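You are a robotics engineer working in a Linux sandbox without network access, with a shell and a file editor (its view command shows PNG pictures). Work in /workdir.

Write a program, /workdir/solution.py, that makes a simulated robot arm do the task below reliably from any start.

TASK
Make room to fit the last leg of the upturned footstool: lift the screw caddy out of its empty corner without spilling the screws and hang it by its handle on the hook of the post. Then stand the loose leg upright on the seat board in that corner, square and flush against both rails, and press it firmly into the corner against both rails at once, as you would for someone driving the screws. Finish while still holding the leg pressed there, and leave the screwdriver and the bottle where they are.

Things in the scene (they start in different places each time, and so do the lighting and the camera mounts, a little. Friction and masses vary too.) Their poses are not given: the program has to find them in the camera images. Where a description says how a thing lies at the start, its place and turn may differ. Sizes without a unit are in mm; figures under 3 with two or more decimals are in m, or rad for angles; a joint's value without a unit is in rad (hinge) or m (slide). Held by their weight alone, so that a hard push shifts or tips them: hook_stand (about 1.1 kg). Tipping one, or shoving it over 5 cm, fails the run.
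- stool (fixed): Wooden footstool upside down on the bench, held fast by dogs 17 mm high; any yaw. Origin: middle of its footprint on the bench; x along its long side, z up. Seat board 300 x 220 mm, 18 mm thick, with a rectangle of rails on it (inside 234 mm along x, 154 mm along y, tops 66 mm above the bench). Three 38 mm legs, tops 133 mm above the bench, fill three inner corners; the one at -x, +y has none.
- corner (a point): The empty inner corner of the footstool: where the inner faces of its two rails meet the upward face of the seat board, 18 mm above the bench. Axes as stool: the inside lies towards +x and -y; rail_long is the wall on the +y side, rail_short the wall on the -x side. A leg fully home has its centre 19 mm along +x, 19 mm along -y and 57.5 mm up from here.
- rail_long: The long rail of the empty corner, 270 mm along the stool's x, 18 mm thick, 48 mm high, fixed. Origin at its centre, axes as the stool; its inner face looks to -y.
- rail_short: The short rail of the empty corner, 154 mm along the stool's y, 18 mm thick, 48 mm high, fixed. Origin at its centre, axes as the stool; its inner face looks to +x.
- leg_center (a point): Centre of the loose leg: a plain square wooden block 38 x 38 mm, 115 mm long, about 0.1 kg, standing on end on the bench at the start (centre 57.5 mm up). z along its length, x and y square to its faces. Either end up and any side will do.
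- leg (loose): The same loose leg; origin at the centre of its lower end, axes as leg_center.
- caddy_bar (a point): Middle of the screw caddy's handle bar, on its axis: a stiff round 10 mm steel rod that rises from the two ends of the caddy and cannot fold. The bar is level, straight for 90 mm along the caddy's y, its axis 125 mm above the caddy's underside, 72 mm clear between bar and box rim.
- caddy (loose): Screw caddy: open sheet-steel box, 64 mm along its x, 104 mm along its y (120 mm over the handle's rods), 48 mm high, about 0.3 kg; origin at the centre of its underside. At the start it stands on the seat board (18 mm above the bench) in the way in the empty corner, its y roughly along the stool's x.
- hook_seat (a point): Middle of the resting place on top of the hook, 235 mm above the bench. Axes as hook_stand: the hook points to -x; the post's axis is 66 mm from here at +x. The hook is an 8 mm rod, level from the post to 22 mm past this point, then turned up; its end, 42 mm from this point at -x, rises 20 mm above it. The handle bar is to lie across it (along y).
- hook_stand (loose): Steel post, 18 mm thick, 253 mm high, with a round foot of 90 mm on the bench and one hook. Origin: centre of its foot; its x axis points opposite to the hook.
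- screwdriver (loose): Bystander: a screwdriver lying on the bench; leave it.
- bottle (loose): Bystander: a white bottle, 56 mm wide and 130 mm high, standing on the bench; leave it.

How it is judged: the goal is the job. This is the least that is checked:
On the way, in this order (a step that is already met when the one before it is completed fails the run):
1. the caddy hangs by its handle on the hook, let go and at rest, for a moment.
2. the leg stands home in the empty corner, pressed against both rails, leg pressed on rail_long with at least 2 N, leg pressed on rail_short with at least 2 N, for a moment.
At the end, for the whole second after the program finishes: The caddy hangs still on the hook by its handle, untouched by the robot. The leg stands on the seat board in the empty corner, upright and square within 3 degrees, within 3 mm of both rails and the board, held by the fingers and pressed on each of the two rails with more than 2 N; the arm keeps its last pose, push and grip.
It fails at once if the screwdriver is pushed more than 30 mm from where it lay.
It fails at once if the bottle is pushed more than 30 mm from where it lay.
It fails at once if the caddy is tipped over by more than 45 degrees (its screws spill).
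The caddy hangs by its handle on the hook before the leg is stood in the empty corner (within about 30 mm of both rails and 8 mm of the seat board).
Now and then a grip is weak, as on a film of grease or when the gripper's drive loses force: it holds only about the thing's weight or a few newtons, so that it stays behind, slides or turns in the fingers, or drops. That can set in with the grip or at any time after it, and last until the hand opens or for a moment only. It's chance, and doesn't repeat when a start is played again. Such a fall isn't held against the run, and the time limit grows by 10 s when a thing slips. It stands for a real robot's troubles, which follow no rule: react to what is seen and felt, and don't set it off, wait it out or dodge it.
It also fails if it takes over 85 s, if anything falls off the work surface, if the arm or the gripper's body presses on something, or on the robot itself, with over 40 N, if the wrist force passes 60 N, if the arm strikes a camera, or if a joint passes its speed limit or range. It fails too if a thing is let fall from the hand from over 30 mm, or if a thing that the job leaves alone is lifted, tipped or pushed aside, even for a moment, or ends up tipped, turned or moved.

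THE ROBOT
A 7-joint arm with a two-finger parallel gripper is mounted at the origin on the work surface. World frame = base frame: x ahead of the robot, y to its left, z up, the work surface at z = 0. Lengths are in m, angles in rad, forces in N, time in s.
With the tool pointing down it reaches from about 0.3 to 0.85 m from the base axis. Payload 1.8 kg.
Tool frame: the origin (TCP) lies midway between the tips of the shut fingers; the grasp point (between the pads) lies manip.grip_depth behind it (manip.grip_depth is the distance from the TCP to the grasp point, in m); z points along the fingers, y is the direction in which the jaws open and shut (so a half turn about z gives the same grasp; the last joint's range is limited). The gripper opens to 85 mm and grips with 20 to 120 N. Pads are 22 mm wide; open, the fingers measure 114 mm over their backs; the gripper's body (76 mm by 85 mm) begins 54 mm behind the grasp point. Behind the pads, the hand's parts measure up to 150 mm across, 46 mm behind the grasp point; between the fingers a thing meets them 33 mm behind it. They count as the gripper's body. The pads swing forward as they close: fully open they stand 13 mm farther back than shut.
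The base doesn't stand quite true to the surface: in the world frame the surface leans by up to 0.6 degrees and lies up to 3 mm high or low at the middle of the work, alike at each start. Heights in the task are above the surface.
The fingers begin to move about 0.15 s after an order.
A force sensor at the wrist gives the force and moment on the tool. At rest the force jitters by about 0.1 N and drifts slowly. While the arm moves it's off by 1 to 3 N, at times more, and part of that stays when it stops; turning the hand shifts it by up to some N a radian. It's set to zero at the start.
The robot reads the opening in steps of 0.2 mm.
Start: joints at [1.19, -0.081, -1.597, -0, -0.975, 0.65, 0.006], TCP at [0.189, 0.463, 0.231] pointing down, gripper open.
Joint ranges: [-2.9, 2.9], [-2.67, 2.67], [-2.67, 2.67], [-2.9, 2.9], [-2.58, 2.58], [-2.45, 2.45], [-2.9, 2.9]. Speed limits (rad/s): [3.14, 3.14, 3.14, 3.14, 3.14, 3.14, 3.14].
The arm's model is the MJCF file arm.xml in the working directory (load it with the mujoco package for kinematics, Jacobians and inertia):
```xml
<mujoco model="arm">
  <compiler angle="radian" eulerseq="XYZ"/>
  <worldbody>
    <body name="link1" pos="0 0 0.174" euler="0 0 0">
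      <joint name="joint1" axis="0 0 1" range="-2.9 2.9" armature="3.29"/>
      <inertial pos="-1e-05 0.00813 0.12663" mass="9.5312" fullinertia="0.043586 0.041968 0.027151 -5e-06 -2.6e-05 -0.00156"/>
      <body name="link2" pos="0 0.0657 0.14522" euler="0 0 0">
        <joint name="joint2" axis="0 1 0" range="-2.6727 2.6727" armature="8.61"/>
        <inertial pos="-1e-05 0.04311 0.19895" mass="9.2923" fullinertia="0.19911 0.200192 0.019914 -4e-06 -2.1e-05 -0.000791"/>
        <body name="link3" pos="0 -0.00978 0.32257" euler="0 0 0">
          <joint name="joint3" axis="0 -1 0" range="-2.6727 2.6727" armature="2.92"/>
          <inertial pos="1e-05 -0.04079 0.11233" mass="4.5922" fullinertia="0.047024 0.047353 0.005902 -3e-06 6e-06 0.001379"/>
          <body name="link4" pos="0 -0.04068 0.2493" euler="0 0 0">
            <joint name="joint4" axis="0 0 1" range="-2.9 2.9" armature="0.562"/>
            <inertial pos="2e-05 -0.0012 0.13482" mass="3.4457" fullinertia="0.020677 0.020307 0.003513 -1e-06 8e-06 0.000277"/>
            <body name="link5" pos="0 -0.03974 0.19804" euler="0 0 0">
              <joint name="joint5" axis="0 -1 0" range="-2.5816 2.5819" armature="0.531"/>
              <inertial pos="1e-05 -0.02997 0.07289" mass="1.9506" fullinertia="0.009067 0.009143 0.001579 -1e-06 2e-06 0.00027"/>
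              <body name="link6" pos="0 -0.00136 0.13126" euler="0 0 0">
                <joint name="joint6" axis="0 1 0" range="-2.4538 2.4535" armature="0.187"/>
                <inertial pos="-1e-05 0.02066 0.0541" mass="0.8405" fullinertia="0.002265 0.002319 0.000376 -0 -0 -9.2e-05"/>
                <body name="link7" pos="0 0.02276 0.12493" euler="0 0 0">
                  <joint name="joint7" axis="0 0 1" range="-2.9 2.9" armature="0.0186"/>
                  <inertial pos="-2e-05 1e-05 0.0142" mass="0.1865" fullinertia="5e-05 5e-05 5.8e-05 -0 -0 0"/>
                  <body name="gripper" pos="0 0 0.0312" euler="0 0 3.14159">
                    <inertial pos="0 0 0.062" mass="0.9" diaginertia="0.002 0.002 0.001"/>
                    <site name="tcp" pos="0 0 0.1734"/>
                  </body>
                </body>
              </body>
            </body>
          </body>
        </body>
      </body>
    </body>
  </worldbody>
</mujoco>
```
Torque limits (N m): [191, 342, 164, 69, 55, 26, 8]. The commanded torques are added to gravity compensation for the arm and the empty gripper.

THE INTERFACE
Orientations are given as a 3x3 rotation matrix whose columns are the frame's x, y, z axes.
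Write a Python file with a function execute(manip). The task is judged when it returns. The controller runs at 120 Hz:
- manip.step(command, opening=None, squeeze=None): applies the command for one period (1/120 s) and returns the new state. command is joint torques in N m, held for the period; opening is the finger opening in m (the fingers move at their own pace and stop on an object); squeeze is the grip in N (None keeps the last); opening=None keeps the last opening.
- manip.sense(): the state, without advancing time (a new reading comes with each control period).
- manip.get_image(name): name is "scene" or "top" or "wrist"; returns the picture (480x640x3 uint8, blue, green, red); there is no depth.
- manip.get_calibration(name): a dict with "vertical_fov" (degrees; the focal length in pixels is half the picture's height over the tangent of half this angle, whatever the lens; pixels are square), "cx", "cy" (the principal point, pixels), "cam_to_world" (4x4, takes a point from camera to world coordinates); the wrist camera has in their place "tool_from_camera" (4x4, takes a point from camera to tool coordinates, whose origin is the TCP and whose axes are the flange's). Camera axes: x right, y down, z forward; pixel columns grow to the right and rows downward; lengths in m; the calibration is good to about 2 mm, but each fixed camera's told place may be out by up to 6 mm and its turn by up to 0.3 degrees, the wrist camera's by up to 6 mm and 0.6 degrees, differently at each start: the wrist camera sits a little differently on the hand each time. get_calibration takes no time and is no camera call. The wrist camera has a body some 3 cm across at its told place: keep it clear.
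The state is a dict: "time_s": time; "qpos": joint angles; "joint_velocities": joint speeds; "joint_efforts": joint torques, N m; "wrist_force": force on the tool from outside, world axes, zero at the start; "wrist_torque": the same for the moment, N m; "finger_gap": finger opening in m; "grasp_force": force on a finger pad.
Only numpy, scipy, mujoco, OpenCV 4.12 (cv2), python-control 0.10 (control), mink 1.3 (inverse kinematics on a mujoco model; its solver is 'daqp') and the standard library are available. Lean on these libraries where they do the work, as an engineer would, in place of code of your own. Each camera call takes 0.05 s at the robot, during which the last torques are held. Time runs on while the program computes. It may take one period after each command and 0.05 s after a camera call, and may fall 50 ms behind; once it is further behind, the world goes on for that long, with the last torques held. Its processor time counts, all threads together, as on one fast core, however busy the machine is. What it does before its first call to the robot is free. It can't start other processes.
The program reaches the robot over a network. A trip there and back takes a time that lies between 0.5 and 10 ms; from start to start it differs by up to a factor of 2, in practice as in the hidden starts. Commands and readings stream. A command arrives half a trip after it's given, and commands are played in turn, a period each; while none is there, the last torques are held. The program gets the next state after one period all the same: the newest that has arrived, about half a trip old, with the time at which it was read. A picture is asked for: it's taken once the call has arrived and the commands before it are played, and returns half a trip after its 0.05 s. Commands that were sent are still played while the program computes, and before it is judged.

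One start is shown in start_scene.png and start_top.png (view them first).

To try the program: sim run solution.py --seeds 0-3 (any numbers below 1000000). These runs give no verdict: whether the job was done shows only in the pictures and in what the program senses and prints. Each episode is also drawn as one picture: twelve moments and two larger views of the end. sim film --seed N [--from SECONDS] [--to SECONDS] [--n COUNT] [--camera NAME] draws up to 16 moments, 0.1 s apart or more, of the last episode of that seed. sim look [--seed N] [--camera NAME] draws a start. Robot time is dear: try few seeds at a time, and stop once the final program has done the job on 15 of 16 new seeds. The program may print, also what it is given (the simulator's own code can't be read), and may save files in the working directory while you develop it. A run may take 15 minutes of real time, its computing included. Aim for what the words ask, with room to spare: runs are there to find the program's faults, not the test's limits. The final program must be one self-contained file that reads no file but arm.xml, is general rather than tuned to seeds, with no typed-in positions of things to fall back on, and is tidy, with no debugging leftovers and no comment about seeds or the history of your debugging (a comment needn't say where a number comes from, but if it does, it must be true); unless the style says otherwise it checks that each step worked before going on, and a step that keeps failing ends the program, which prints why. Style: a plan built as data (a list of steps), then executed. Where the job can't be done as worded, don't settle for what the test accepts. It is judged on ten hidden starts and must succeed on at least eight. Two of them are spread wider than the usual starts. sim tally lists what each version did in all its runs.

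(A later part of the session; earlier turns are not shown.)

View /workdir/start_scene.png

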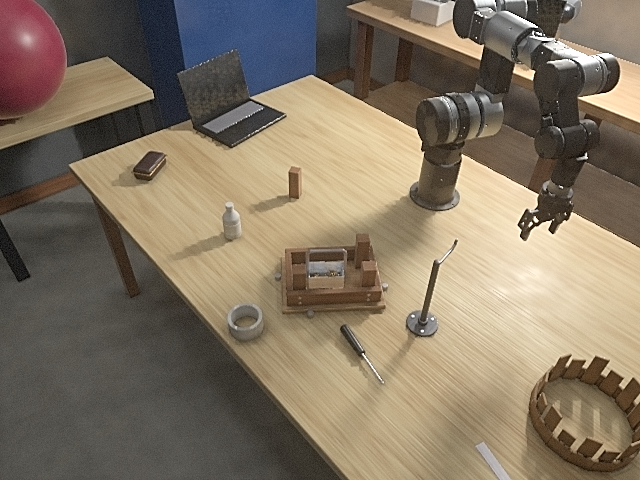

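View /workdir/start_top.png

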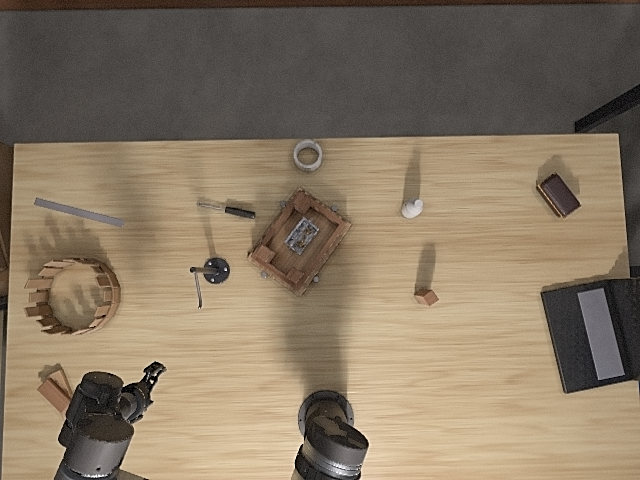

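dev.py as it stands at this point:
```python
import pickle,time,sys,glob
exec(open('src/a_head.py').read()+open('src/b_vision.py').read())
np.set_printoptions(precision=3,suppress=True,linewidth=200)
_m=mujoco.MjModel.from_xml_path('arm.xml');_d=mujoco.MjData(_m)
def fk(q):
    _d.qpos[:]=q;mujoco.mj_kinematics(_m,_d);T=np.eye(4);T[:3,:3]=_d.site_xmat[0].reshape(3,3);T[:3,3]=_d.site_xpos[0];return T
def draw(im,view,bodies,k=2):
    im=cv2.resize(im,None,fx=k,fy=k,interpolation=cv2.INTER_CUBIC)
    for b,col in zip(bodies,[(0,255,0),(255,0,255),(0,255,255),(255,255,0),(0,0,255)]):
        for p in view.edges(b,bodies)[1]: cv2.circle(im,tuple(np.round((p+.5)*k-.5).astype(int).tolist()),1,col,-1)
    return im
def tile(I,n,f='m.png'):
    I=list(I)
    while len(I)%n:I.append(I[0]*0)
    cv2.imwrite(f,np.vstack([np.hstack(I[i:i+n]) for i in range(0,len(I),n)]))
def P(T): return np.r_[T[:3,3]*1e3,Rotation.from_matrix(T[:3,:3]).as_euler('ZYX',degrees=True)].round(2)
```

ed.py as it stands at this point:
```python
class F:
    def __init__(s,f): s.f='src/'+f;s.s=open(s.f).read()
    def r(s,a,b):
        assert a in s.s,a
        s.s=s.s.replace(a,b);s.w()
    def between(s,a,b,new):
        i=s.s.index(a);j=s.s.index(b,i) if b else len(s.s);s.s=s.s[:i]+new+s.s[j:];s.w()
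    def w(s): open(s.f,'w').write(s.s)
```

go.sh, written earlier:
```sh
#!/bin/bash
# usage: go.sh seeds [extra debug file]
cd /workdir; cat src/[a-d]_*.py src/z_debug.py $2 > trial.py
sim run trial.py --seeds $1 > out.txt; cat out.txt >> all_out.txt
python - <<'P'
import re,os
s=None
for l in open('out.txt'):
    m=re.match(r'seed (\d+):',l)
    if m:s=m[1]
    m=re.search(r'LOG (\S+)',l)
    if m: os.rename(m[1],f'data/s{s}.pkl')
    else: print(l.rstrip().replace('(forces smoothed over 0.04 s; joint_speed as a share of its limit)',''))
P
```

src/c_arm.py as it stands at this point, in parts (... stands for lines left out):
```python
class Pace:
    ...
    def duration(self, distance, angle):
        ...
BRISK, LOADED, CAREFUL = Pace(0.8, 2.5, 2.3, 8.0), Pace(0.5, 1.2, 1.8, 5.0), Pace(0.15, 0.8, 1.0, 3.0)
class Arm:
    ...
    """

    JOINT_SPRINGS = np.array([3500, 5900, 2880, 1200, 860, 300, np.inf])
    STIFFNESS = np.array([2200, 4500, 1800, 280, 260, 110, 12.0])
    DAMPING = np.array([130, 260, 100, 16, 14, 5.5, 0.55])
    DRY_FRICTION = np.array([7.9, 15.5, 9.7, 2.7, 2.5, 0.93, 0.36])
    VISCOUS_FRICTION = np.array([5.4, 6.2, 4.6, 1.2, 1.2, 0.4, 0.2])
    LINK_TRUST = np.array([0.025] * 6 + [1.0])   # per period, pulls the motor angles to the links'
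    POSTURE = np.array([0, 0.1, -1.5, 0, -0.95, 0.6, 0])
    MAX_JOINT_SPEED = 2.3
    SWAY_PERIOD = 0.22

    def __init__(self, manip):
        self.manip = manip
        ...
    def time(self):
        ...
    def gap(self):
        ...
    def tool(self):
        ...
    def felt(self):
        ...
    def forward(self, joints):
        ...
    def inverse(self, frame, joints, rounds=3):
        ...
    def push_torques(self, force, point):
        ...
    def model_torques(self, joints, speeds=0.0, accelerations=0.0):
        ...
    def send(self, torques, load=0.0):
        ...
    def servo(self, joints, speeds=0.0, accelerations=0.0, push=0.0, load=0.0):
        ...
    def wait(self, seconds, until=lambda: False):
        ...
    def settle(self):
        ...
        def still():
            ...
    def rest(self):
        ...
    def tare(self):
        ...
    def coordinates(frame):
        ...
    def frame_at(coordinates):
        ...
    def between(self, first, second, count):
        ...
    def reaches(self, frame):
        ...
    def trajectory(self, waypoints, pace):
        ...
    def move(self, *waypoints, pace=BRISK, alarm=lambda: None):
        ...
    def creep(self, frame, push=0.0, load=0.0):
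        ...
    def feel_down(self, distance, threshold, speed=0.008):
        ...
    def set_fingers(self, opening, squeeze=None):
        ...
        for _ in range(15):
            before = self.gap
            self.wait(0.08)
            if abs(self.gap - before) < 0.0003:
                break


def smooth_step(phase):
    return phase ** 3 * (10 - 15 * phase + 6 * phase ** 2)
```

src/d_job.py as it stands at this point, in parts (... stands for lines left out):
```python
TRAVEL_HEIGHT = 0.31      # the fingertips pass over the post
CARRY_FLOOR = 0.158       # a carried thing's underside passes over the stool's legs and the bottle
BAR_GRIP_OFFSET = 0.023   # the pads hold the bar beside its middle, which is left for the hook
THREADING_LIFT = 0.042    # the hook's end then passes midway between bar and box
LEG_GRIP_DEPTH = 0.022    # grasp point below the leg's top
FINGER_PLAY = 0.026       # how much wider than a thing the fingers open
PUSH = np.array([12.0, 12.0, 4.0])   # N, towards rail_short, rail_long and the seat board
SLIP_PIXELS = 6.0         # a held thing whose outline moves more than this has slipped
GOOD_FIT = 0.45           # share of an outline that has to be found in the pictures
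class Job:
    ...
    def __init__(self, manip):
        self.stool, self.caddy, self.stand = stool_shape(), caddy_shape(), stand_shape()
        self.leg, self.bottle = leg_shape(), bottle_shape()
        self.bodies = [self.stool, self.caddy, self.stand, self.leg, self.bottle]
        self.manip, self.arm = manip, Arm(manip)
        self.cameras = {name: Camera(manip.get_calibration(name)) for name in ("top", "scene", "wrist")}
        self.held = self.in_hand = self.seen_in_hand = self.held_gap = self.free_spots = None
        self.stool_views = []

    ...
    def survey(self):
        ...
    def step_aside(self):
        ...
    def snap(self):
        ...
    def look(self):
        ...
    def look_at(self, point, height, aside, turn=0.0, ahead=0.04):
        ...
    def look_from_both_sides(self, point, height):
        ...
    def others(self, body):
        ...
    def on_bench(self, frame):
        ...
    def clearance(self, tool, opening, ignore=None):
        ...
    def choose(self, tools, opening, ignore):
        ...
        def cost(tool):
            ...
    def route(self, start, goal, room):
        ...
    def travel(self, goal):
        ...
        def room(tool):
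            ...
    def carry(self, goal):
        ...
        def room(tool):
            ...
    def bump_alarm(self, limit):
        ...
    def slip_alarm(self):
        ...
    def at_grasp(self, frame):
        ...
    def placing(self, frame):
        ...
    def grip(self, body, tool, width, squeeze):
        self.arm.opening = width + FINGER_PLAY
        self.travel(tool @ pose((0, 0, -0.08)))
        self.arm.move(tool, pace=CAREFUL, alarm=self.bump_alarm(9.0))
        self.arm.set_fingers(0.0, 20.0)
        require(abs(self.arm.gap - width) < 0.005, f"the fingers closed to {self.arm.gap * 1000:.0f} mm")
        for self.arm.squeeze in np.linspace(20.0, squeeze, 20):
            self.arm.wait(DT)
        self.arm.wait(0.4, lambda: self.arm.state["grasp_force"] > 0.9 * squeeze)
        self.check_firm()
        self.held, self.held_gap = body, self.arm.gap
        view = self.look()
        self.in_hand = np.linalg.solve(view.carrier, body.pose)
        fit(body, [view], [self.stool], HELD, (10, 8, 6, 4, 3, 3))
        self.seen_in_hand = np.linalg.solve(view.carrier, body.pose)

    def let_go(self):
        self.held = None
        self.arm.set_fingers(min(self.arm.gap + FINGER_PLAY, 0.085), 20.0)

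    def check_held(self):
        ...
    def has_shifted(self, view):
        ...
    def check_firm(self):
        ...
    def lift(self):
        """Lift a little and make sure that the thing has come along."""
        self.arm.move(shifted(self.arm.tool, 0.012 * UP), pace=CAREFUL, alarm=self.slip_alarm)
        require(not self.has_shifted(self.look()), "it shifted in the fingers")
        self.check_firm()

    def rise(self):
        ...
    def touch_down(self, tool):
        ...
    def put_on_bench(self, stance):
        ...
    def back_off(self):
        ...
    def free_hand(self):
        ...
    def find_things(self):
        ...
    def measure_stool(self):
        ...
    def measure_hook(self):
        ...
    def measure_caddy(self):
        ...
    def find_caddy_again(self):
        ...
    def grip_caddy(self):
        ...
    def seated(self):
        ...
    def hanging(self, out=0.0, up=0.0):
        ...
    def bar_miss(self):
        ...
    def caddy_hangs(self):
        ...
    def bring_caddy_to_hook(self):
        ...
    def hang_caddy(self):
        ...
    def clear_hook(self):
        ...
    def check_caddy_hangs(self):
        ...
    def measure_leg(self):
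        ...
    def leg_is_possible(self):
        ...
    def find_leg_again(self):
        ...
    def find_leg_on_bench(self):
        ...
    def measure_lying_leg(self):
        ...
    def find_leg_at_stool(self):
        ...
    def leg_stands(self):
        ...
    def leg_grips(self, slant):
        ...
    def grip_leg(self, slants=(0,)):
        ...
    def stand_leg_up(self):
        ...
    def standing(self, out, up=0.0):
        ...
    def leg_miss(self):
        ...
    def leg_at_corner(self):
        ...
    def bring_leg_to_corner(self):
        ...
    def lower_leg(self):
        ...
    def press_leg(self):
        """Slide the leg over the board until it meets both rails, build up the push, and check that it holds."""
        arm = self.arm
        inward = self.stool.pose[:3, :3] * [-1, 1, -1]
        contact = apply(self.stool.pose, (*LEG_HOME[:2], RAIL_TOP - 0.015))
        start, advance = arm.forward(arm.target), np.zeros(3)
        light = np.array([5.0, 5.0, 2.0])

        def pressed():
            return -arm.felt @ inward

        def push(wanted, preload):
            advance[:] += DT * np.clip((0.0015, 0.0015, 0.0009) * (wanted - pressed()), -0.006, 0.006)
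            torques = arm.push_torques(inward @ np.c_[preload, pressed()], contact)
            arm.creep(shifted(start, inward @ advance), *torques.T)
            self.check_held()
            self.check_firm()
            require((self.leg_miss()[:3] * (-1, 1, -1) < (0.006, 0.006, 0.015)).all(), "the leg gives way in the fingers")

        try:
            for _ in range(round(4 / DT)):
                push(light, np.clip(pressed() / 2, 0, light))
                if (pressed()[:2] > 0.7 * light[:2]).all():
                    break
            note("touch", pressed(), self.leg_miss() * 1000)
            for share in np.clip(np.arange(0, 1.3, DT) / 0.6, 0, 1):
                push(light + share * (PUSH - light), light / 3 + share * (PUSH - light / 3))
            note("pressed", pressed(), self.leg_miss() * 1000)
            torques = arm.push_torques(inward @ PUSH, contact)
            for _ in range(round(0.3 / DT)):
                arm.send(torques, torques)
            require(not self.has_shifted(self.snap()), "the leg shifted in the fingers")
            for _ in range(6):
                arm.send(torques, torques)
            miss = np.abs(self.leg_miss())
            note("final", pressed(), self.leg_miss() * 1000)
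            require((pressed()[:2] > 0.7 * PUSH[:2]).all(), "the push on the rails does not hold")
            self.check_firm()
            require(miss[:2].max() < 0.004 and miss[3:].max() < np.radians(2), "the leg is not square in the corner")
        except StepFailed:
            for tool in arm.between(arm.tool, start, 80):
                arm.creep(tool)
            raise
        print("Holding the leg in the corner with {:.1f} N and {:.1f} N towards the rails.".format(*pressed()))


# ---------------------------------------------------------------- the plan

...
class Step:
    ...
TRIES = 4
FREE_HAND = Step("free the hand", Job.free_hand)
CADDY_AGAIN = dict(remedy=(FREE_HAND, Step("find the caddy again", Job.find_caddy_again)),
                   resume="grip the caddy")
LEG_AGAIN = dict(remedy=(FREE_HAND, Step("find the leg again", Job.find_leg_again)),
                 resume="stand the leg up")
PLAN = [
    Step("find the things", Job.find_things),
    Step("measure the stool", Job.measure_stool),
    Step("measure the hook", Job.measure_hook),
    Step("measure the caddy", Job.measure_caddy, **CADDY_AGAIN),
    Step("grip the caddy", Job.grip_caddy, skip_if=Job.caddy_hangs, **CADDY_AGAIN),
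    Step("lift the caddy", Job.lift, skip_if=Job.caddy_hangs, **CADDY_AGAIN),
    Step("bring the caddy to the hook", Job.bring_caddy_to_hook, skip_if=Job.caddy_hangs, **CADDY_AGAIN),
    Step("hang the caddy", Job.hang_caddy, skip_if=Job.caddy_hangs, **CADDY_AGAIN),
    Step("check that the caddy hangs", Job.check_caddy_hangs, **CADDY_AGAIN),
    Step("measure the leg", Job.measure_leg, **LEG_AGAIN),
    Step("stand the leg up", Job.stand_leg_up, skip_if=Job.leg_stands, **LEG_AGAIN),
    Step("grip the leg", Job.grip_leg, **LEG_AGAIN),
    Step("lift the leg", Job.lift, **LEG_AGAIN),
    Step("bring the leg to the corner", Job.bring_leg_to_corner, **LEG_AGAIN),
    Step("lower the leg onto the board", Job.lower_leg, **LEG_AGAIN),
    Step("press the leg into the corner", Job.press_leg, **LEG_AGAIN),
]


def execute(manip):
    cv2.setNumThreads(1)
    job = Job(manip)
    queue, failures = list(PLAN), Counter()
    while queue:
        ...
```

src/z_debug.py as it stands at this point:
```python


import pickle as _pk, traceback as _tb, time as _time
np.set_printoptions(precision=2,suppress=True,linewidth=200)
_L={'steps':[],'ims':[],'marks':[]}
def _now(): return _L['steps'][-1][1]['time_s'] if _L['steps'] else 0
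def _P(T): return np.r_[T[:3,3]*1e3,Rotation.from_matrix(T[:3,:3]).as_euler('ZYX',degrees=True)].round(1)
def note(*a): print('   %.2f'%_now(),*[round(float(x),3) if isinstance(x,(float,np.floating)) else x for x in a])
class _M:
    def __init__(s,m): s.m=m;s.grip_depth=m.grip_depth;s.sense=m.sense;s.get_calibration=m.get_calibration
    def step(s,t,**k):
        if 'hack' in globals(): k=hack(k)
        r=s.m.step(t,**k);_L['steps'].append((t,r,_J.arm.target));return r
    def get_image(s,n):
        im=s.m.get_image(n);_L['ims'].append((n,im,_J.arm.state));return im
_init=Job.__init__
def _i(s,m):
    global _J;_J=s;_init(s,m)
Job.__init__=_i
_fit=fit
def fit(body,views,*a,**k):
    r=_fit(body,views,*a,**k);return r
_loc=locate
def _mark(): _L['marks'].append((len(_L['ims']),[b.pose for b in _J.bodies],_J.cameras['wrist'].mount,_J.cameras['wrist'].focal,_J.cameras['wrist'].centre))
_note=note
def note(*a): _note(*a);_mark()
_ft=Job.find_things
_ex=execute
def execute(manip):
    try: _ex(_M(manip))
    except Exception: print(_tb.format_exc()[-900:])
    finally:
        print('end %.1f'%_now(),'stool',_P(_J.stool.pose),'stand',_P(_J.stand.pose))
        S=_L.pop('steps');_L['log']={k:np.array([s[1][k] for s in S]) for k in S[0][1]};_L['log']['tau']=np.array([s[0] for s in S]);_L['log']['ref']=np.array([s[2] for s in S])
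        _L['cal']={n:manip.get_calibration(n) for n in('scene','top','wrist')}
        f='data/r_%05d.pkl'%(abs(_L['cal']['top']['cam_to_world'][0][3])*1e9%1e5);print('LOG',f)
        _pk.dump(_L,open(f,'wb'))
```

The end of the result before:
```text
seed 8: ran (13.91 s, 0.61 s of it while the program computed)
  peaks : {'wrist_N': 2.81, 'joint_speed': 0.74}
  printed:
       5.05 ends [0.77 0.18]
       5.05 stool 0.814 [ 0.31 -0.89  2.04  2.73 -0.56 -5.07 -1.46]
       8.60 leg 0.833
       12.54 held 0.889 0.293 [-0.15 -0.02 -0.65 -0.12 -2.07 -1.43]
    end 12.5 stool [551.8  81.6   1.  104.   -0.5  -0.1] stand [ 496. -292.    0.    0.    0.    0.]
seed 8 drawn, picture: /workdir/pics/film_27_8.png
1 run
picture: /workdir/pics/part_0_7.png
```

```bash
cd /workdir; sim film --seed 8 --from 12.4 --to 13.9 --n 6 --camera wrist; python -c "
import cv2,numpy as np,glob
a=cv2.imread('pics/part_0_7.png');b=cv2.imread(glob.glob('pics/part_*_8.png')[0]);print(a.shape,b.shape)
b=cv2.resize(b,(a.shape[1],b.shape[0]*a.shape[1]//b.shape[1]));cv2.imwrite('m.png',np.vstack([a,b]))"
```

View /workdir/m.png

```text
picture: /workdir/pics/part_1_8.png
(900, 1200, 3) (600, 1200, 3)
```

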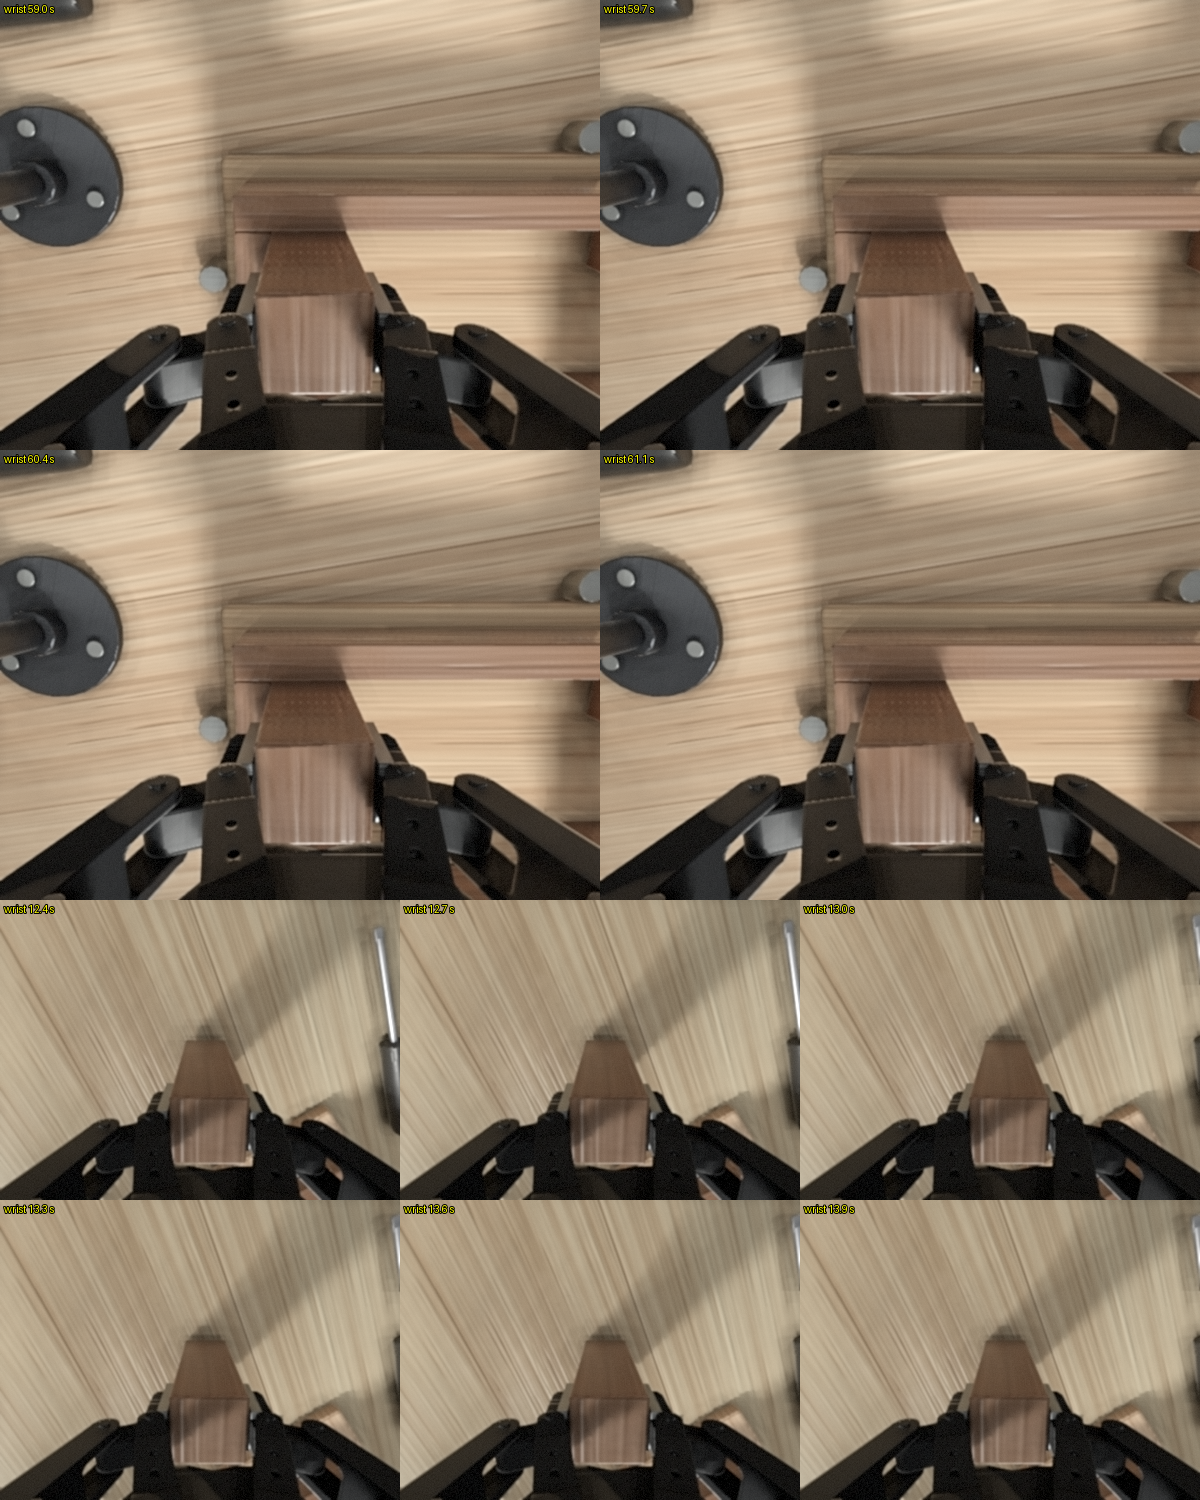

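```bash
cd /workdir; cp data/s8.pkl data/cal8.pkl; cat > h_end.py <<'E'
def _go(job):
    job.stool.pose=job.stand.pose=np.eye(4)
    job.arm.move(hand_pose((.4,.3,.3),0),hand_pose((.52,.08,.2),0));job.arm.rest();job.arm.wait(.2);job.look()
    for i in range(NN): job.arm.send(np.array(TAU,float))
PLAN[:]=[Step('x',_go)]
E
cat > t8.py <<'E'
from dev import *
from dev import _m,_d
import subprocess,re
C=pickle.load(open('data/cal8.pkl','rb'));D=pickle.load(open('data/s8.pkl','rb'));cam=Camera(C['cal']['wrist']);_,ps,cam.mount,cam.focal,_=C['marks'][-1]
q=D['log']['qpos'][-1];t=D['log']['time_s'][-1];T=fk(q);B=stool_shape();B.pose=ps[0];ref=None
for a,b in((t-.1,t+.2),(t+.3,t+1.2)):
  o=subprocess.run(f'sim film --seed 8 --from {a} --to {b} --n 4 --camera wrist',shell=True,capture_output=True,text=True).stdout;I=cv2.imread(o.split()[-1])
  for k in range(4):
    im=I[k//2*450:k//2*450+450,k%2*600:k%2*600+600]
    if im.size==0 or im.std()<5: continue
    w=View(cv2.resize(im,(640,480),interpolation=cv2.INTER_CUBIC),cam,T,.085);locate(B,[w],[],[B.pose],LOOSE);f=fit(B,[w],[],LOOSE,(8,6,4,3,3)*3)
    if ref is None: ref=B.pose
    N=ref@np.linalg.inv(B.pose)@T;print(round(a+(b-a)*k/3-t,2),round(f,2),((N-T)[:3,3]*1e3).round(1),(Rotation.from_matrix(N[:3,:3]@T[:3,:3].T).as_rotvec()*1e3).round(1))
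_d.qpos[:]=q;mujoco.mj_forward(_m,_d);sag=_d.qfrc_bias/np.array([3500,5900,2880,1200,860,300,1e9]);N=fk(q-sag);print('sag',sag*1e3,((N-T)[:3,3]*1e3).round(1),(Rotation.from_matrix(N[:3,:3]@T[:3,:3].T).as_rotvec()*1e3).round(1))
E
for tau in "[0]*7" "[6,-12,7,0,0,0,0]"; do (echo "NN=40;TAU=$tau"; cat h_end.py) > h.py; ./go.sh 8 h.py | head -2; python t8.py; done
```

```text
seed 8: ran (3.9 s)
  peaks : {'wrist_N': 2.54, 'joint_speed': 0.37}
-0.1 0.75 [-0.  0.  0.] [-0.  0.  0.]
0.0 0.74 [-0.1 -0.1 -0. ] [ 0.2 -0.6 -0.1]
0.1 0.75 [-3.9 -0.7 -4.7] [-0.6  4.7  1. ]
0.2 0.76 [-4.6 -1.  -6.8] [-1.2 10.7  1.2]
0.3 0.79 [-4.4 -1.  -6.4] [-1.3  9.6  2.1]
0.6 0.79 [-4.4 -0.9 -6.6] [-1.5 10.6  1.7]
0.9 0.79 [-4.5 -0.9 -6.5] [-1.7 10.6  2.2]
1.2 0.8 [-4.5 -0.9 -6.5] [-1.7 10.5  2.1]
sag [ 0.    -6.491 12.913 -1.445  2.475  0.008 -0.   ] [ -7.7  -0.6 -10.2] [-2.  21.8 -0. ]
seed 8: ran (3.9 s)
  peaks : {'wrist_N': 2.54, 'joint_speed': 0.37}
-0.1 0.76 [ 0.  0. -0.] [ 0.  0. -0.]
0.0 0.74 [-0.3 -0.2 -0. ] [ 1.  -2.  -0.6]
0.1 0.75 [-2.6 -0.5 -2.6] [0.3 1.  0.2]
0.2 0.75 [-3.2 -0.7 -3.6] [0.  2.6 1.1]
0.3 0.74 [-3.1 -0.7 -3.4] [0.3 1.5 0.9]
0.6 0.75 [-3.1 -0.7 -3.5] [-0.1  2.1  0.9]
0.9 0.75 [-3.1 -0.6 -3.5] [-0.2  2.2  0.7]
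1.2 0.75 [-3.2 -0.7 -3.5] [0.2 1.3 0.8]
sag [ 0.    -6.491 12.913 -1.445  2.475  0.008 -0.   ] [ -7.7  -0.6 -10.2] [-2.  21.8 -0. ]
```

```bash
cd /workdir; cat >> t8.py <<'E'
N=ref@np.linalg.inv(B.pose)@T
def tw(N): 
    D=N@np.linalg.inv(T);p=ref[:3,3]+[0,0,.05];return np.r_[apply(D,p)-p,.15*Rotation.from_matrix(D[:3,:3]).as_rotvec()]
J=np.array([tw(fk(q+1e-4*e))/1e-4 for e in np.eye(7)]).T
js=eval(sys.argv[1]);x=np.linalg.lstsq(J[:,js],tw(N))[0];print('joints',js,x*1e3,'res',(J[:,js]@x-tw(N))*1e3)
E
sed -i 's/for a,b in((t-.1,t+.2),(t+.3,t+1.2))/for a,b in((t-.1,t+1.1),)/' t8.py
r(){ (echo "NN=1;TAU=$1"; cat h_end.py) > h.py; ./go.sh 8 h.py | head -2; python t8.py $2; }
r "[0,-27,37,0,0,0,0]" "[1,2]"; r "[30,-27,37,0,0,5,0]" "[0,3,5]"; r "[0,-27,37,10,12,0,0]" "[3,4]"
```

```text
seed 8: ran (3.58 s)
  peaks : {'wrist_N': 2.54, 'joint_speed': 0.37}
-0.1 0.75 [-0.  0.  0.] [ 0. -0.  0.]
0.3 0.75 [0.7 0.3 0.6] [-0.9  0.5  0.8]
0.7 0.76 [0.7 0.2 0.5] [-0.8  1.   1. ]
1.1 0.75 [0.7 0.2 0.5] [-0.7  0.8  1. ]
sag [ 0.    -6.491 12.913 -1.445  2.475  0.008 -0.   ] [ -7.7  -0.6 -10.2] [-2.  21.8 -0. ]
joints [1, 2] [0.307 1.098] res [ 0.002 -0.023 -0.069  0.125 -0.245 -0.152]
seed 8: ran (3.58 s)
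  peaks : {'wrist_N': 2.54, 'joint_speed': 0.37}
-0.1 0.75 [-0.  0.  0.] [ 0. -0.  0.]
0.3 0.75 [-4.   3.3  0.5] [-0.2  9.9  8.8]
0.7 0.74 [-3.9  3.4  0.5] [-0.5 10.1  9. ]
1.1 0.74 [-4.   3.4  0.5] [-0.8  9.8  9.2]
sag [ 0.    -6.491 12.913 -1.445  2.475  0.008 -0.   ] [ -7.7  -0.6 -10.2] [-2.  21.8 -0. ]
joints [0, 3, 5] [ 8.472 -0.445 10.044] res [ 0.04   0.034 -0.495 -0.184  0.006 -0.103]
seed 8: ran (3.58 s)
  peaks : {'wrist_N': 2.54, 'joint_speed': 0.37}
-0.1 0.75 [-0.  0.  0.] [ 0. -0.  0.]
0.3 0.76 [4.6 4.7 1.5] [ 11.8 -12.1   0.1]
0.7 0.77 [4.4 4.9 1.4] [ 11.4 -12.2   0.5]
1.1 0.79 [4.4 4.9 1.4] [ 11.4 -12.4   0.3]
sag [ 0.    -6.491 12.913 -1.445  2.475  0.008 -0.   ] [ -7.7  -0.6 -10.2] [-2.  21.8 -0. ]
joints [3, 4] [ 9.345 12.605] res [ 0.18   0.002 -0.688 -0.031  0.22  -0.058]
```

```bash
cd /workdir; python - <<'E'
from ed import F
f=F('c_arm.py')
f.r("    LINK_TRUST =","    HOLD_STIFFNESS = np.array([2600, 3700, 2450, 920, 660, 380, 0])   # of the robot's own position hold\n    LINK_TRUST =")
f.r('''

def smooth_step''','''
    def hand_over(self, push):
        """The program's last command, after which the robot's own hold keeps the pose and the push.

        That hold adds to the last torques a pull of each motor towards its link's angle, which
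        would unwind the joints' springs. The pull is cancelled in advance.
        """
        self.send(push + self.HOLD_STIFFNESS * (self.sag + push / self.JOINT_SPRINGS))


def smooth_step''')
f=F('d_job.py')
f.r("self.held_gap = self.free_spots = None","self.held_gap = None\n        self.free_spots = self.holding_torques = None")
f.r("            torques = arm.push_torques(inward @ PUSH","            torques = self.holding_torques = arm.push_torques(inward @ PUSH")
f.r('''*pressed()))
''','''*pressed()))

    def keep_pressing(self):
        self.arm.hand_over(self.holding_torques)
''')
f.r("Job.press_leg, **LEG_AGAIN),\n","Job.press_leg, **LEG_AGAIN),\n    Step(\"keep pressing\", Job.keep_pressing),\n")
f.r("Job.bring_leg_to_corner, **","Job.bring_leg_to_corner, skip_if=Job.leg_at_corner, **")
f=F('z_debug.py')
f.between("def execute(manip):",None,'''_ho=Arm.hand_over;_pending=[]
Arm.hand_over=lambda s,p:_pending.append(p)
def execute(manip):
    try: _ex(_M(manip))
    except Exception: print(_tb.format_exc()[-900:])
    finally:
        print('end %.1f'%_now(),'stool',_P(_J.stool.pose),'stand',_P(_J.stand.pose))
        S=_L['steps'];_L['steps']=[];_L['log']={k:np.array([s[1][k] for s in S]) for k in S[0][1]};_L['log']['tau']=np.array([s[0] for s in S]);_L['log']['ref']=np.array([s[2] for s in S])
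        g=_L['log']['grasp_force'];sq=np.array([s[3] for s in S]);w=(g<.5*sq)&(sq>60)
        if w.any(): print('WEAK/LOST',_L['log']['time_s'][1:][np.diff(w*1)!=0][:12],g[w].mean().round(1))
        _L['cal']={n:manip.get_calibration(n) for n in('scene','top','wrist')}
        f='data/r_%05d.pkl'%(abs(_L['cal']['top']['cam_to_world'][0][3])*1e9%1e5);print('LOG',f)
        _pk.dump(_L,open(f,'wb'))
        for p in _pending: _J.arm.send(p);_ho(_J.arm,p)
''')
f.r("_J.arm.target))","_J.arm.target,_J.arm.squeeze))")
E
./go.sh 8-13
```

```text
seed 8: ran (60.31 s, 1.33 s of it while the program computed)
  peaks : {'wrist_N': 19.2, 'joint_speed': 0.74}
  printed:
       5.11 ends [0.78 0.19]
       5.11 stool 0.821 [ 0.5  -0.86  2.08  2.81 -1.06 -5.2  -1.76]
       9.36 stand 0.814 [ 1.07 -1.09  1.72  1.96 -2.39 -6.05 -1.4 ]
       9.36 caddy 0.69
       13.68 held 0.84 1.222 [ 0.02  0.77 -0.32  4.55 -0.3  -0.04]
       17.31 held 0.857 1.77 [-0.41  0.45 -0.64 -4.51  2.27 -5.23]
       20.12 bar on seat [-0.91 -0.46  2.03]
       21.60 hangs 0.865 [-0.4   0.98  0.56] [ 1.1 -0.4]
       25.09 leg 0.842
    28.6 s: 'grip the leg' failed: the grip is weak.
       32.12 leg 0.818
    35.6 s: 'grip the leg' failed: the grip is weak.
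       39.12 leg 0.829
    42.6 s: 'grip the leg' failed: the grip is weak.
       46.13 leg 0.835
       50.06 held 0.837 0.476 [-0.04  0.01 -0.11 -1.56  0.32 -6.23]
       53.85 held 0.758 1.915 [ 0.64  0.53  0.88  7.78 -4.49 -3.98]
       56.19 on board [ 4.95 -4.55 -0.4   1.24  0.5  -1.37]
       57.27 touch [4.69 3.5  1.53] [ 0.7  -1.28 -0.29 -3.44 -0.12  1.05]
       58.58 pressed [12.11 12.41  4.12] [ 0.51  0.79 -0.27 -0.91 -1.75  1.28]
       58.88 held 0.841 1.047 [-0.17 -0.32 -0.75 -4.43 -5.97 -1.44]
       58.98 final [12.1  12.43  4.12] [ 0.51  0.79 -0.27 -0.91 -1.75  1.27]
    Holding the leg in the corner with 12.1 N and 12.4 N towards the rails.
    end 59.0 stool [551.8  81.5   0.9 104.   -0.4  -0.1] stand [ 497.1 -284.6   -3.2  -13.6    0.3    0.4]
    WEAK/LOST [28.11 28.58 35.09 35.59 42.1  42.6 ] 12.2
seed 9: ran (39.75 s, 1.07 s of it while the program computed)
  peaks : {'wrist_N': 19.38, 'joint_speed': 0.74}
  printed:
       5.30 ends [0.65 0.24]
       5.30 stool 0.73 [-2.83 -1.61  1.44 -8.17 -1.95  0.68 -1.26]
       9.64 stand 0.887 [-2.39 -1.57  0.76 -8.19 -3.18  0.34  0.34]
       9.64 caddy 0.733
       13.86 held 0.809 0.859 [-0.01  0.48 -0.12  1.84 -0.23 -0.07]
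       16.40 held 0.716 1.249 [-0.57  0.29  0.1   2.25  6.15 -6.16]
       19.45 bar on seat [-1.13 -0.03  0.34]
       20.93 hangs 0.775 [-0.81 -4.96 -2.36] [0.9 3.6]
       24.69 leg 0.841
       28.51 held 0.877 0.246 [-0.17 -0.09 -0.44 -0.03 -0.42  3.3 ]
       33.08 held 0.648 0.929 [-0.42 -0.2  -0.4  -2.88 -0.01  6.7 ]
       35.51 on board [ 5.71 -4.99 -1.09  0.39 -1.26 -1.78]
       36.72 touch [4.65 3.51 1.83] [ 0.28 -0.27 -0.98 -2.75 -1.27  1.06]
       38.02 pressed [12.11 12.41  5.39] [ 0.15  0.13 -0.94 -2.05 -0.51  2.44]
       38.32 held 0.845 1.181 [-1.17 -0.17 -0.31 -4.27 10.59  3.09]
       38.42 final [12.4  12.66  5.37] [ 0.14  0.13 -0.94 -2.03 -0.5   2.46]
    Holding the leg in the corner with 12.4 N and 12.7 N towards the rails.
    end 38.4 stool [ 515.5 -117.9    0.5   99.9   -0.3   -0.1] stand [ 591.  -410.5   -2.8  -30.7    0.5    0.4]
seed 10: ran (40.88 s, 1.12 s of it while the program computed)
  peaks : {'wrist_N': 20.8, 'joint_speed': 0.73}
  printed:
       5.28 ends [0.21 0.74]
       5.28 stool 0.781 [ 2.58 -2.3  -0.61 -0.53  4.28  1.87 -8.8 ]
       10.32 stand 0.871 [ 3.03 -3.36 -1.63 -2.25  2.54  5.42 -6.15]
       10.32 caddy 0.717
       14.81 held 0.868 1.238 [ 0.08  0.78 -0.14  4.57 -0.14 -0.73]
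       18.11 held 0.75 1.938 [ 0.82  0.36 -1.17 -6.74 -5.92  5.44]
       20.98 bar on seat [-0.45 -1.2   1.44]
       22.46 hangs 0.764 [ 0.93 -1.63 -0.34] [1.  1.4]
       25.93 leg 0.92
       30.07 held 0.8 0.456 [ 0.21  0.06 -0.8   2.66  1.91 -2.57]
       33.72 held 0.902 0.968 [-0.36 -0.05  1.18  2.59 -0.38 -3.64]
       36.20 on board [ 5.79 -5.   -1.48 -0.38 -1.23 -0.08]
       37.84 touch [3.55 3.82 2.99] [-0.14  0.3  -1.43 -7.29 -5.85  4.26]
       39.14 pressed [12.37 12.94  3.6 ] [-0.32  0.61 -1.38 -4.98 -4.79  5.17]
       39.44 held 0.798 1.605 [  0.49   0.42   0.61  10.47 -10.05  -9.4 ]
       39.56 final [12.5  12.81  3.63] [-0.32  0.61 -1.38 -4.89 -4.86  5.21]
    Holding the leg in the corner with 12.5 N and 12.8 N towards the rails.
    end 39.6 stool [ 508.7 -104.7   -0.3 -126.2    0.3   -0.3] stand [511.5 394.2   3.   13.1   0.1   0.6]
seed 11: ran (47.91 s, 1.12 s of it while the program computed)
  peaks : {'wrist_N': 20.92, 'joint_speed': 0.74}
  printed:
       5.27 ends [0.19 0.75]
       5.27 stool 0.814 [-1.09 -3.03 -1.57  2.55 -8.69 -2.91 -3.63]
       10.28 stand 0.853 [-1.1  -3.08 -1.73  2.64 -8.81 -2.22 -2.95]
       10.28 caddy 0.77
       14.83 held 0.784 1.007 [ 0.07  0.37 -0.04 -1.64 -0.33 -0.82]
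       18.43 held 0.852 1.756 [ 0.19  0.41 -0.58 -7.19 -0.65  2.88]
       21.43 bar on seat [-0.35 -0.96  0.35]
       22.92 hangs 0.75 [ 0.85 -0.28 -1.53] [1.2 0.6]
       26.32 leg 0.833
    29.6 s: 'grip the leg' failed: the grip is weak.
       33.00 leg 0.819
       36.83 held 0.901 0.197 [ 0.03 -0.05 -0.12 -0.6   0.55 -3.93]
       40.62 held 0.879 0.664 [ 0.1   0.1  -0.02  0.55  0.26  6.87]
       43.08 on board [ 5.47 -5.1  -1.14  0.44 -1.39 -4.85]
       44.87 touch [3.51 4.37 2.9 ] [ 0.1   0.   -0.95 -3.45 -8.78 -3.96]
       46.17 pressed [12.45 12.96  3.53] [-1.22  0.17 -0.9  -3.94 -5.24 -0.29]
       46.47 held 0.735 0.953 [-0.33  0.36 -0.13  8.8   6.64 17.78]
       46.58 final [12.44 12.99  3.51] [-1.22  0.17 -0.9  -3.94 -5.22 -0.29]
    Holding the leg in the corner with 12.4 N and 13.0 N towards the rails.
    end 46.6 stool [ 534.5  -84.6   -0.4 -169.5   -0.1   -0.5] stand [496.3 430.2   3.5  -1.8   0.2   0.7]
    WEAK/LOST [29.15 29.64] 19.0
seed 12: ran (39.28 s, 1.07 s of it while the program computed)
  peaks : {'wrist_N': 20.71, 'joint_speed': 0.74}
  printed:
       5.14 ends [0.17 0.74]
       5.14 stool 0.808 [-1.41  0.55  3.4  -0.44  5.75 -1.37  1.25]
       9.82 stand 0.804 [-1.02  0.69  2.8   0.39  4.65 -0.39  3.63]
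       9.82 caddy 0.793
       14.23 held 0.85 1.278 [ 0.    0.37 -0.08 -4.06  0.19 -0.82]
       16.93 held 0.667 2.068 [-0.06  0.6  -3.85 14.55  1.4   2.03]
       19.50 bar on seat [-0.7  -0.89  4.14]
       20.98 hangs 0.871 [-0.61 -2.27  0.33] [ 0.2 -0.9]
       24.37 leg 0.92
       28.27 held 0.88 0.62 [ 0.12  0.09 -0.49 -0.59  0.73  7.45]
       32.62 held 0.835 1.546 [ 0.51  0.34 -1.52  2.51 -1.13 -9.96]
       34.88 on board [ 5.68 -5.01  0.33 -0.46 -1.07 -0.9 ]
       36.23 touch [3.52 3.53 3.57] [ 0.99 -0.5   0.46 -6.21 -5.74 -0.94]
       37.53 pressed [12.65 12.45  3.86] [-0.84 -0.26  0.56 -5.6  -4.23 -1.05]
       37.83 held 0.727 1.782 [  0.92   0.28   0.23  -1.17 -22.03  -8.51]
       37.95 final [12.69 12.36  4.07] [-0.84 -0.25  0.56 -5.55 -4.2  -1.08]
    Holding the leg in the corner with 12.7 N and 12.4 N towards the rails.
    end 38.0 stool [ 470.3   50.6    1.1 -115.3    0.2   -0.1] stand [615.8 353.3   2.1   2.3   0.2   0.6]
seed 13: ran (39.6 s, 1.05 s of it while the program computed)
  peaks : {'wrist_N': 20.12, 'joint_speed': 0.74}
  printed:
       5.12 ends [0.27 0.66]
       5.12 stool 0.763 [-3.43 -0.55  3.19 -3.59 -4.32 -1.66 -0.1 ]
       9.80 stand 0.799 [-3.37 -1.19  3.56 -5.29 -4.39 -1.88 -2.15]
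       9.80 caddy 0.78
       14.12 held 0.848 0.912 [ 0.08  0.27 -0.06 -3.   -0.35  0.06]
       16.76 held 0.857 1.268 [ 0.09  0.53 -0.88  1.01 -0.02  2.85]
       19.69 bar on seat [-0.44 -0.93  1.09]
       21.18 hangs 0.839 [-0.32 -1.52  0.89] [ 0.1 -1.2]
       24.62 leg 0.833
       28.41 held 0.884 0.321 [ 0.18  0.09 -0.63 -0.15  2.13  2.23]
       32.42 held 0.848 1.227 [ 0.16 -0.05 -0.73 -7.63  4.01 -2.63]
       34.77 on board [ 5.25 -5.41 -0.55 -1.15 -0.06  0.45]
       36.56 touch [4.39 3.53 2.69] [-0.36  0.31 -0.36 -8.23 -3.1   3.81]
       37.86 pressed [12.55 12.66  3.54] [-0.54  1.2  -0.26 -5.59 -3.81  5.32]
       38.16 held 0.78 0.81 [-0.54 -0.33 -0.26 -6.67 10.75 -9.1 ]
       38.27 final [12.47 12.62  3.54] [-0.54  1.2  -0.26 -5.56 -3.81  5.32]
    Holding the leg in the corner with 12.5 N and 12.6 N towards the rails.
    end 38.3 stool [480.6  78.5   1.7 -85.8   0.2  -0. ] stand [554.8 407.    2.1  16.   -0.    0.5]
seed 8 drawn, picture: /workdir/pics/film_38_8.png
seed 9 drawn, picture: /workdir/pics/film_38_9.png
seed 10 drawn, picture: /workdir/pics/film_38_10.png
seed 11 drawn, picture: /workdir/pics/film_38_11.png
seed 12 drawn, picture: /workdir/pics/film_38_12.png
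seed 13 drawn, picture: /workdir/pics/film_38_13.png
6 run
```

```bash
cd /workdir; python - <<'E'
import pickle,numpy as np
import matplotlib;matplotlib.use('Agg');import matplotlib.pyplot as plt
f,a=plt.subplots(6,3,figsize=(16,13))
for ax,(s,t0) in zip(a,[(8,28.1),(8,35.1),(8,42.1),(8,49.2),(11,29.15),(7,27.4)]):
    L=pickle.load(open(f'data/s{s}.pkl','rb'))['log'];t=L['time_s'];k=abs(t-t0)<.8
    ax[0].plot(t[k],L['grasp_force'][k]);ax[1].plot(t[k],L['finger_gap'][k]*1e3);ax[1].set_ylim(35,41);ax[2].plot(t[k],L['wrist_force'][k])
plt.tight_layout();plt.savefig('p.png',dpi=70)
E
```

View /workdir/p.png

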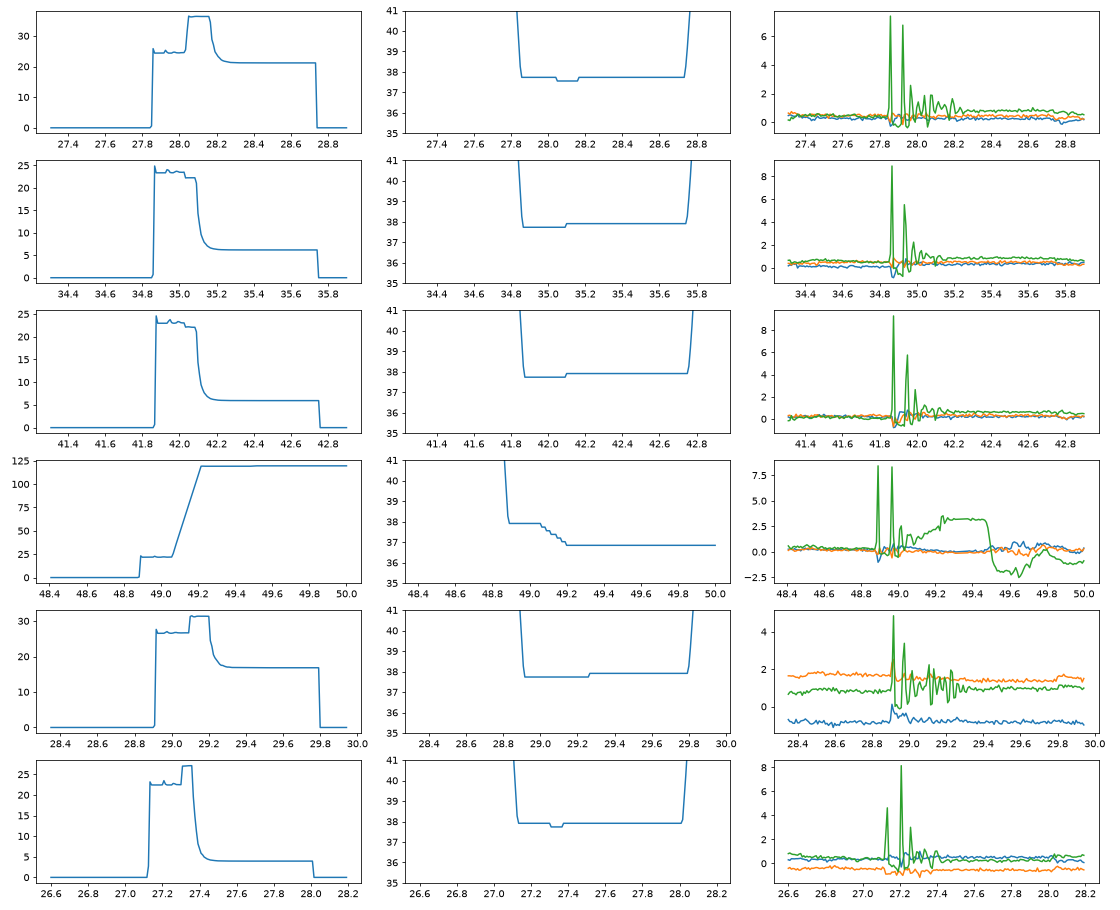

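```bash
cd /workdir; python - <<'E'
from ed import F
f=F('d_job.py')
f.r("set_fingers(0.0, 20.0)","set_fingers(0.0, squeeze)")
f.between("        for self.arm.squeeze in","        self.check_firm()","")
f.r("0.085), 20.0)","0.085))")
f.r("TRIES = 4","TRIES = 5")
F('z_debug.py').r("&(sq>60)","&(sq>60)&np.array([s[4] for s in S])")
F('z_debug.py').r("_J.arm.squeeze))","_J.arm.squeeze,_J.held is not None))")
E
cat > h_drop.py <<'E'
_t0={}
def _wrap(name):
    def w(job,a=[s for s in PLAN if s.name==name][0].action):
        _t0.setdefault(name,(_now(),job.arm.gap));a(job)
    import dataclasses
    PLAN[:]=[dataclasses.replace(s,action=w) if s.name==name else s for s in PLAN]
for n in DROPS:_wrap(n)
def hack(k):
    for n,(t,g) in _t0.items():
        if 0<_now()-t-DROPS[n]<.25: k=dict(k,opening=g+.005)
    return k
E
cat > drop.sh <<'E'
(echo "DROPS=$2"; cat h_drop.py) > h.py; ./go.sh $1 h.py | grep -v -E " (ends|stool|stand|touch|pressed) [0-9\[]"
E
chmod +x drop.sh; ./drop.sh 14 "{'bring the caddy to the hook':.2,'bring the leg to the corner':1.5}";  ./drop.sh 15 "{'bring the caddy to the hook':2.3}"
```

```text
seed 14: ran (62.22 s, 1.29 s of it while the program computed)
  peaks : {'wrist_N': 19.2, 'joint_speed': 0.74}
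  printed:
       9.76 caddy 0.669
       14.13 held 0.827 1.126 [-0.02  0.42 -0.39 -1.79 -0.37  0.64]
    15.2 s: 'bring the caddy to the hook' failed: it slipped out of the fingers.
       21.04 caddy again 0.713 [559.2  40.1  19.8  48.6   0.7   0.3]
       24.98 held 0.833 0.835 [ 0.08  0.27 -0.46 -2.08 -0.91  0.5 ]
       27.83 held 0.712 1.14 [-0.14  0.55  0.42  4.8   0.53 -5.  ]
       30.84 bar on seat [-1.17 -0.34  0.62]
       32.33 hangs 0.719 [-0.2  -1.65 -1.81] [0.8 1. ]
       35.60 leg 0.87
       39.48 held 0.719 2.272 [ -0.12   0.13  -1.3   -1.93  -1.35 -16.87]
    42.0 s: 'bring the leg to the corner' failed: it slipped out of the fingers.
       45.29 bench 3.635 0.516 [ 604.  -232.    57.5    0.     0.     0. ] [ 598.  -220.    19.   112.5    0.     0. ]
       48.50 leg 0.869
       52.37 held 0.856 0.413 [-0.14 -0.05 -0.7  -0.64 -2.59  2.07]
       55.78 held 0.875 1.036 [-0.51 -0.19 -1.73 -3.22 -3.97  1.87]
       58.18 on board [ 5.34 -4.58 -0.93  1.37 -0.45 -1.47]
       60.77 held 0.761 1.21 [-0.56  0.09 -1.44 -1.14 -2.17 -8.22]
       60.89 final [12.38 12.34  5.27] [ 0.31  0.37 -0.8  -0.69 -2.66  0.43]
    Holding the leg in the corner with 12.4 N and 12.3 N towards the rails.
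    WEAK/LOST [14.52 14.83 38.97 39.08 41.16 41.47] 3.1
seed 14 drawn, picture: /workdir/pics/film_39_14.png
1 run
seed 15: ran (57.13 s, 13.6 s of it while the program computed)
  peaks : {'wrist_N': 4.52, 'joint_speed': 0.75}
  printed:
       10.01 caddy 0.707
       14.25 held 0.815 1.31 [ 0.01  0.81 -0.29  4.87 -0.25  0.26]
    17.4 s: 'bring the caddy to the hook' failed: it slipped out of the fingers.
       23.82 caddy again 0.476 [249.1  71.3  -4.6 154.8   0.2   4. ]
       23.82 caddy leaning 0.51 [248.1  70.3  -7.2 153.9   0.1   4.4]
    23.8 s: 'find the caddy again' failed: the caddy is not found upright; it may have tipped over.
       31.17 caddy again 0.475 [249.1  71.3  -4.9 154.7   0.3   3.9]
       31.17 caddy leaning 0.511 [248.2  70.2  -7.4 153.9   0.2   4.4]
    31.2 s: 'find the caddy again' failed: the caddy is not found upright; it may have tipped over.
       38.49 caddy again 0.484 [249.1  71.2  -4.8 154.7   0.2   4.1]
       38.49 caddy leaning 0.506 [248.1  70.2  -7.3 153.9   0.1   4.5]
    38.5 s: 'find the caddy again' failed: the caddy is not found upright; it may have tipped over.
       45.79 caddy again 0.469 [249.2  71.2  -4.8 154.7   0.3   4. ]
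       45.79 caddy leaning 0.507 [248.2  70.2  -7.2 153.9   0.1   4.5]
    45.8 s: 'find the caddy again' failed: the caddy is not found upright; it may have tipped over.
       53.27 caddy again 0.476 [249.   71.1  -4.9 154.7   0.2   4.1]
       53.27 caddy leaning 0.513 [248.1  70.3  -7.3 153.9   0.1   4.4]
    53.3 s: 'find the caddy again' failed: the caddy is not found upright; it may have tipped over.
    Giving up: 'find the caddy again' has failed 5 times.
    WEAK/LOST [16.73 17.04] 0.6
seed 15 drawn, picture: /workdir/pics/film_40_15.png
1 run
```

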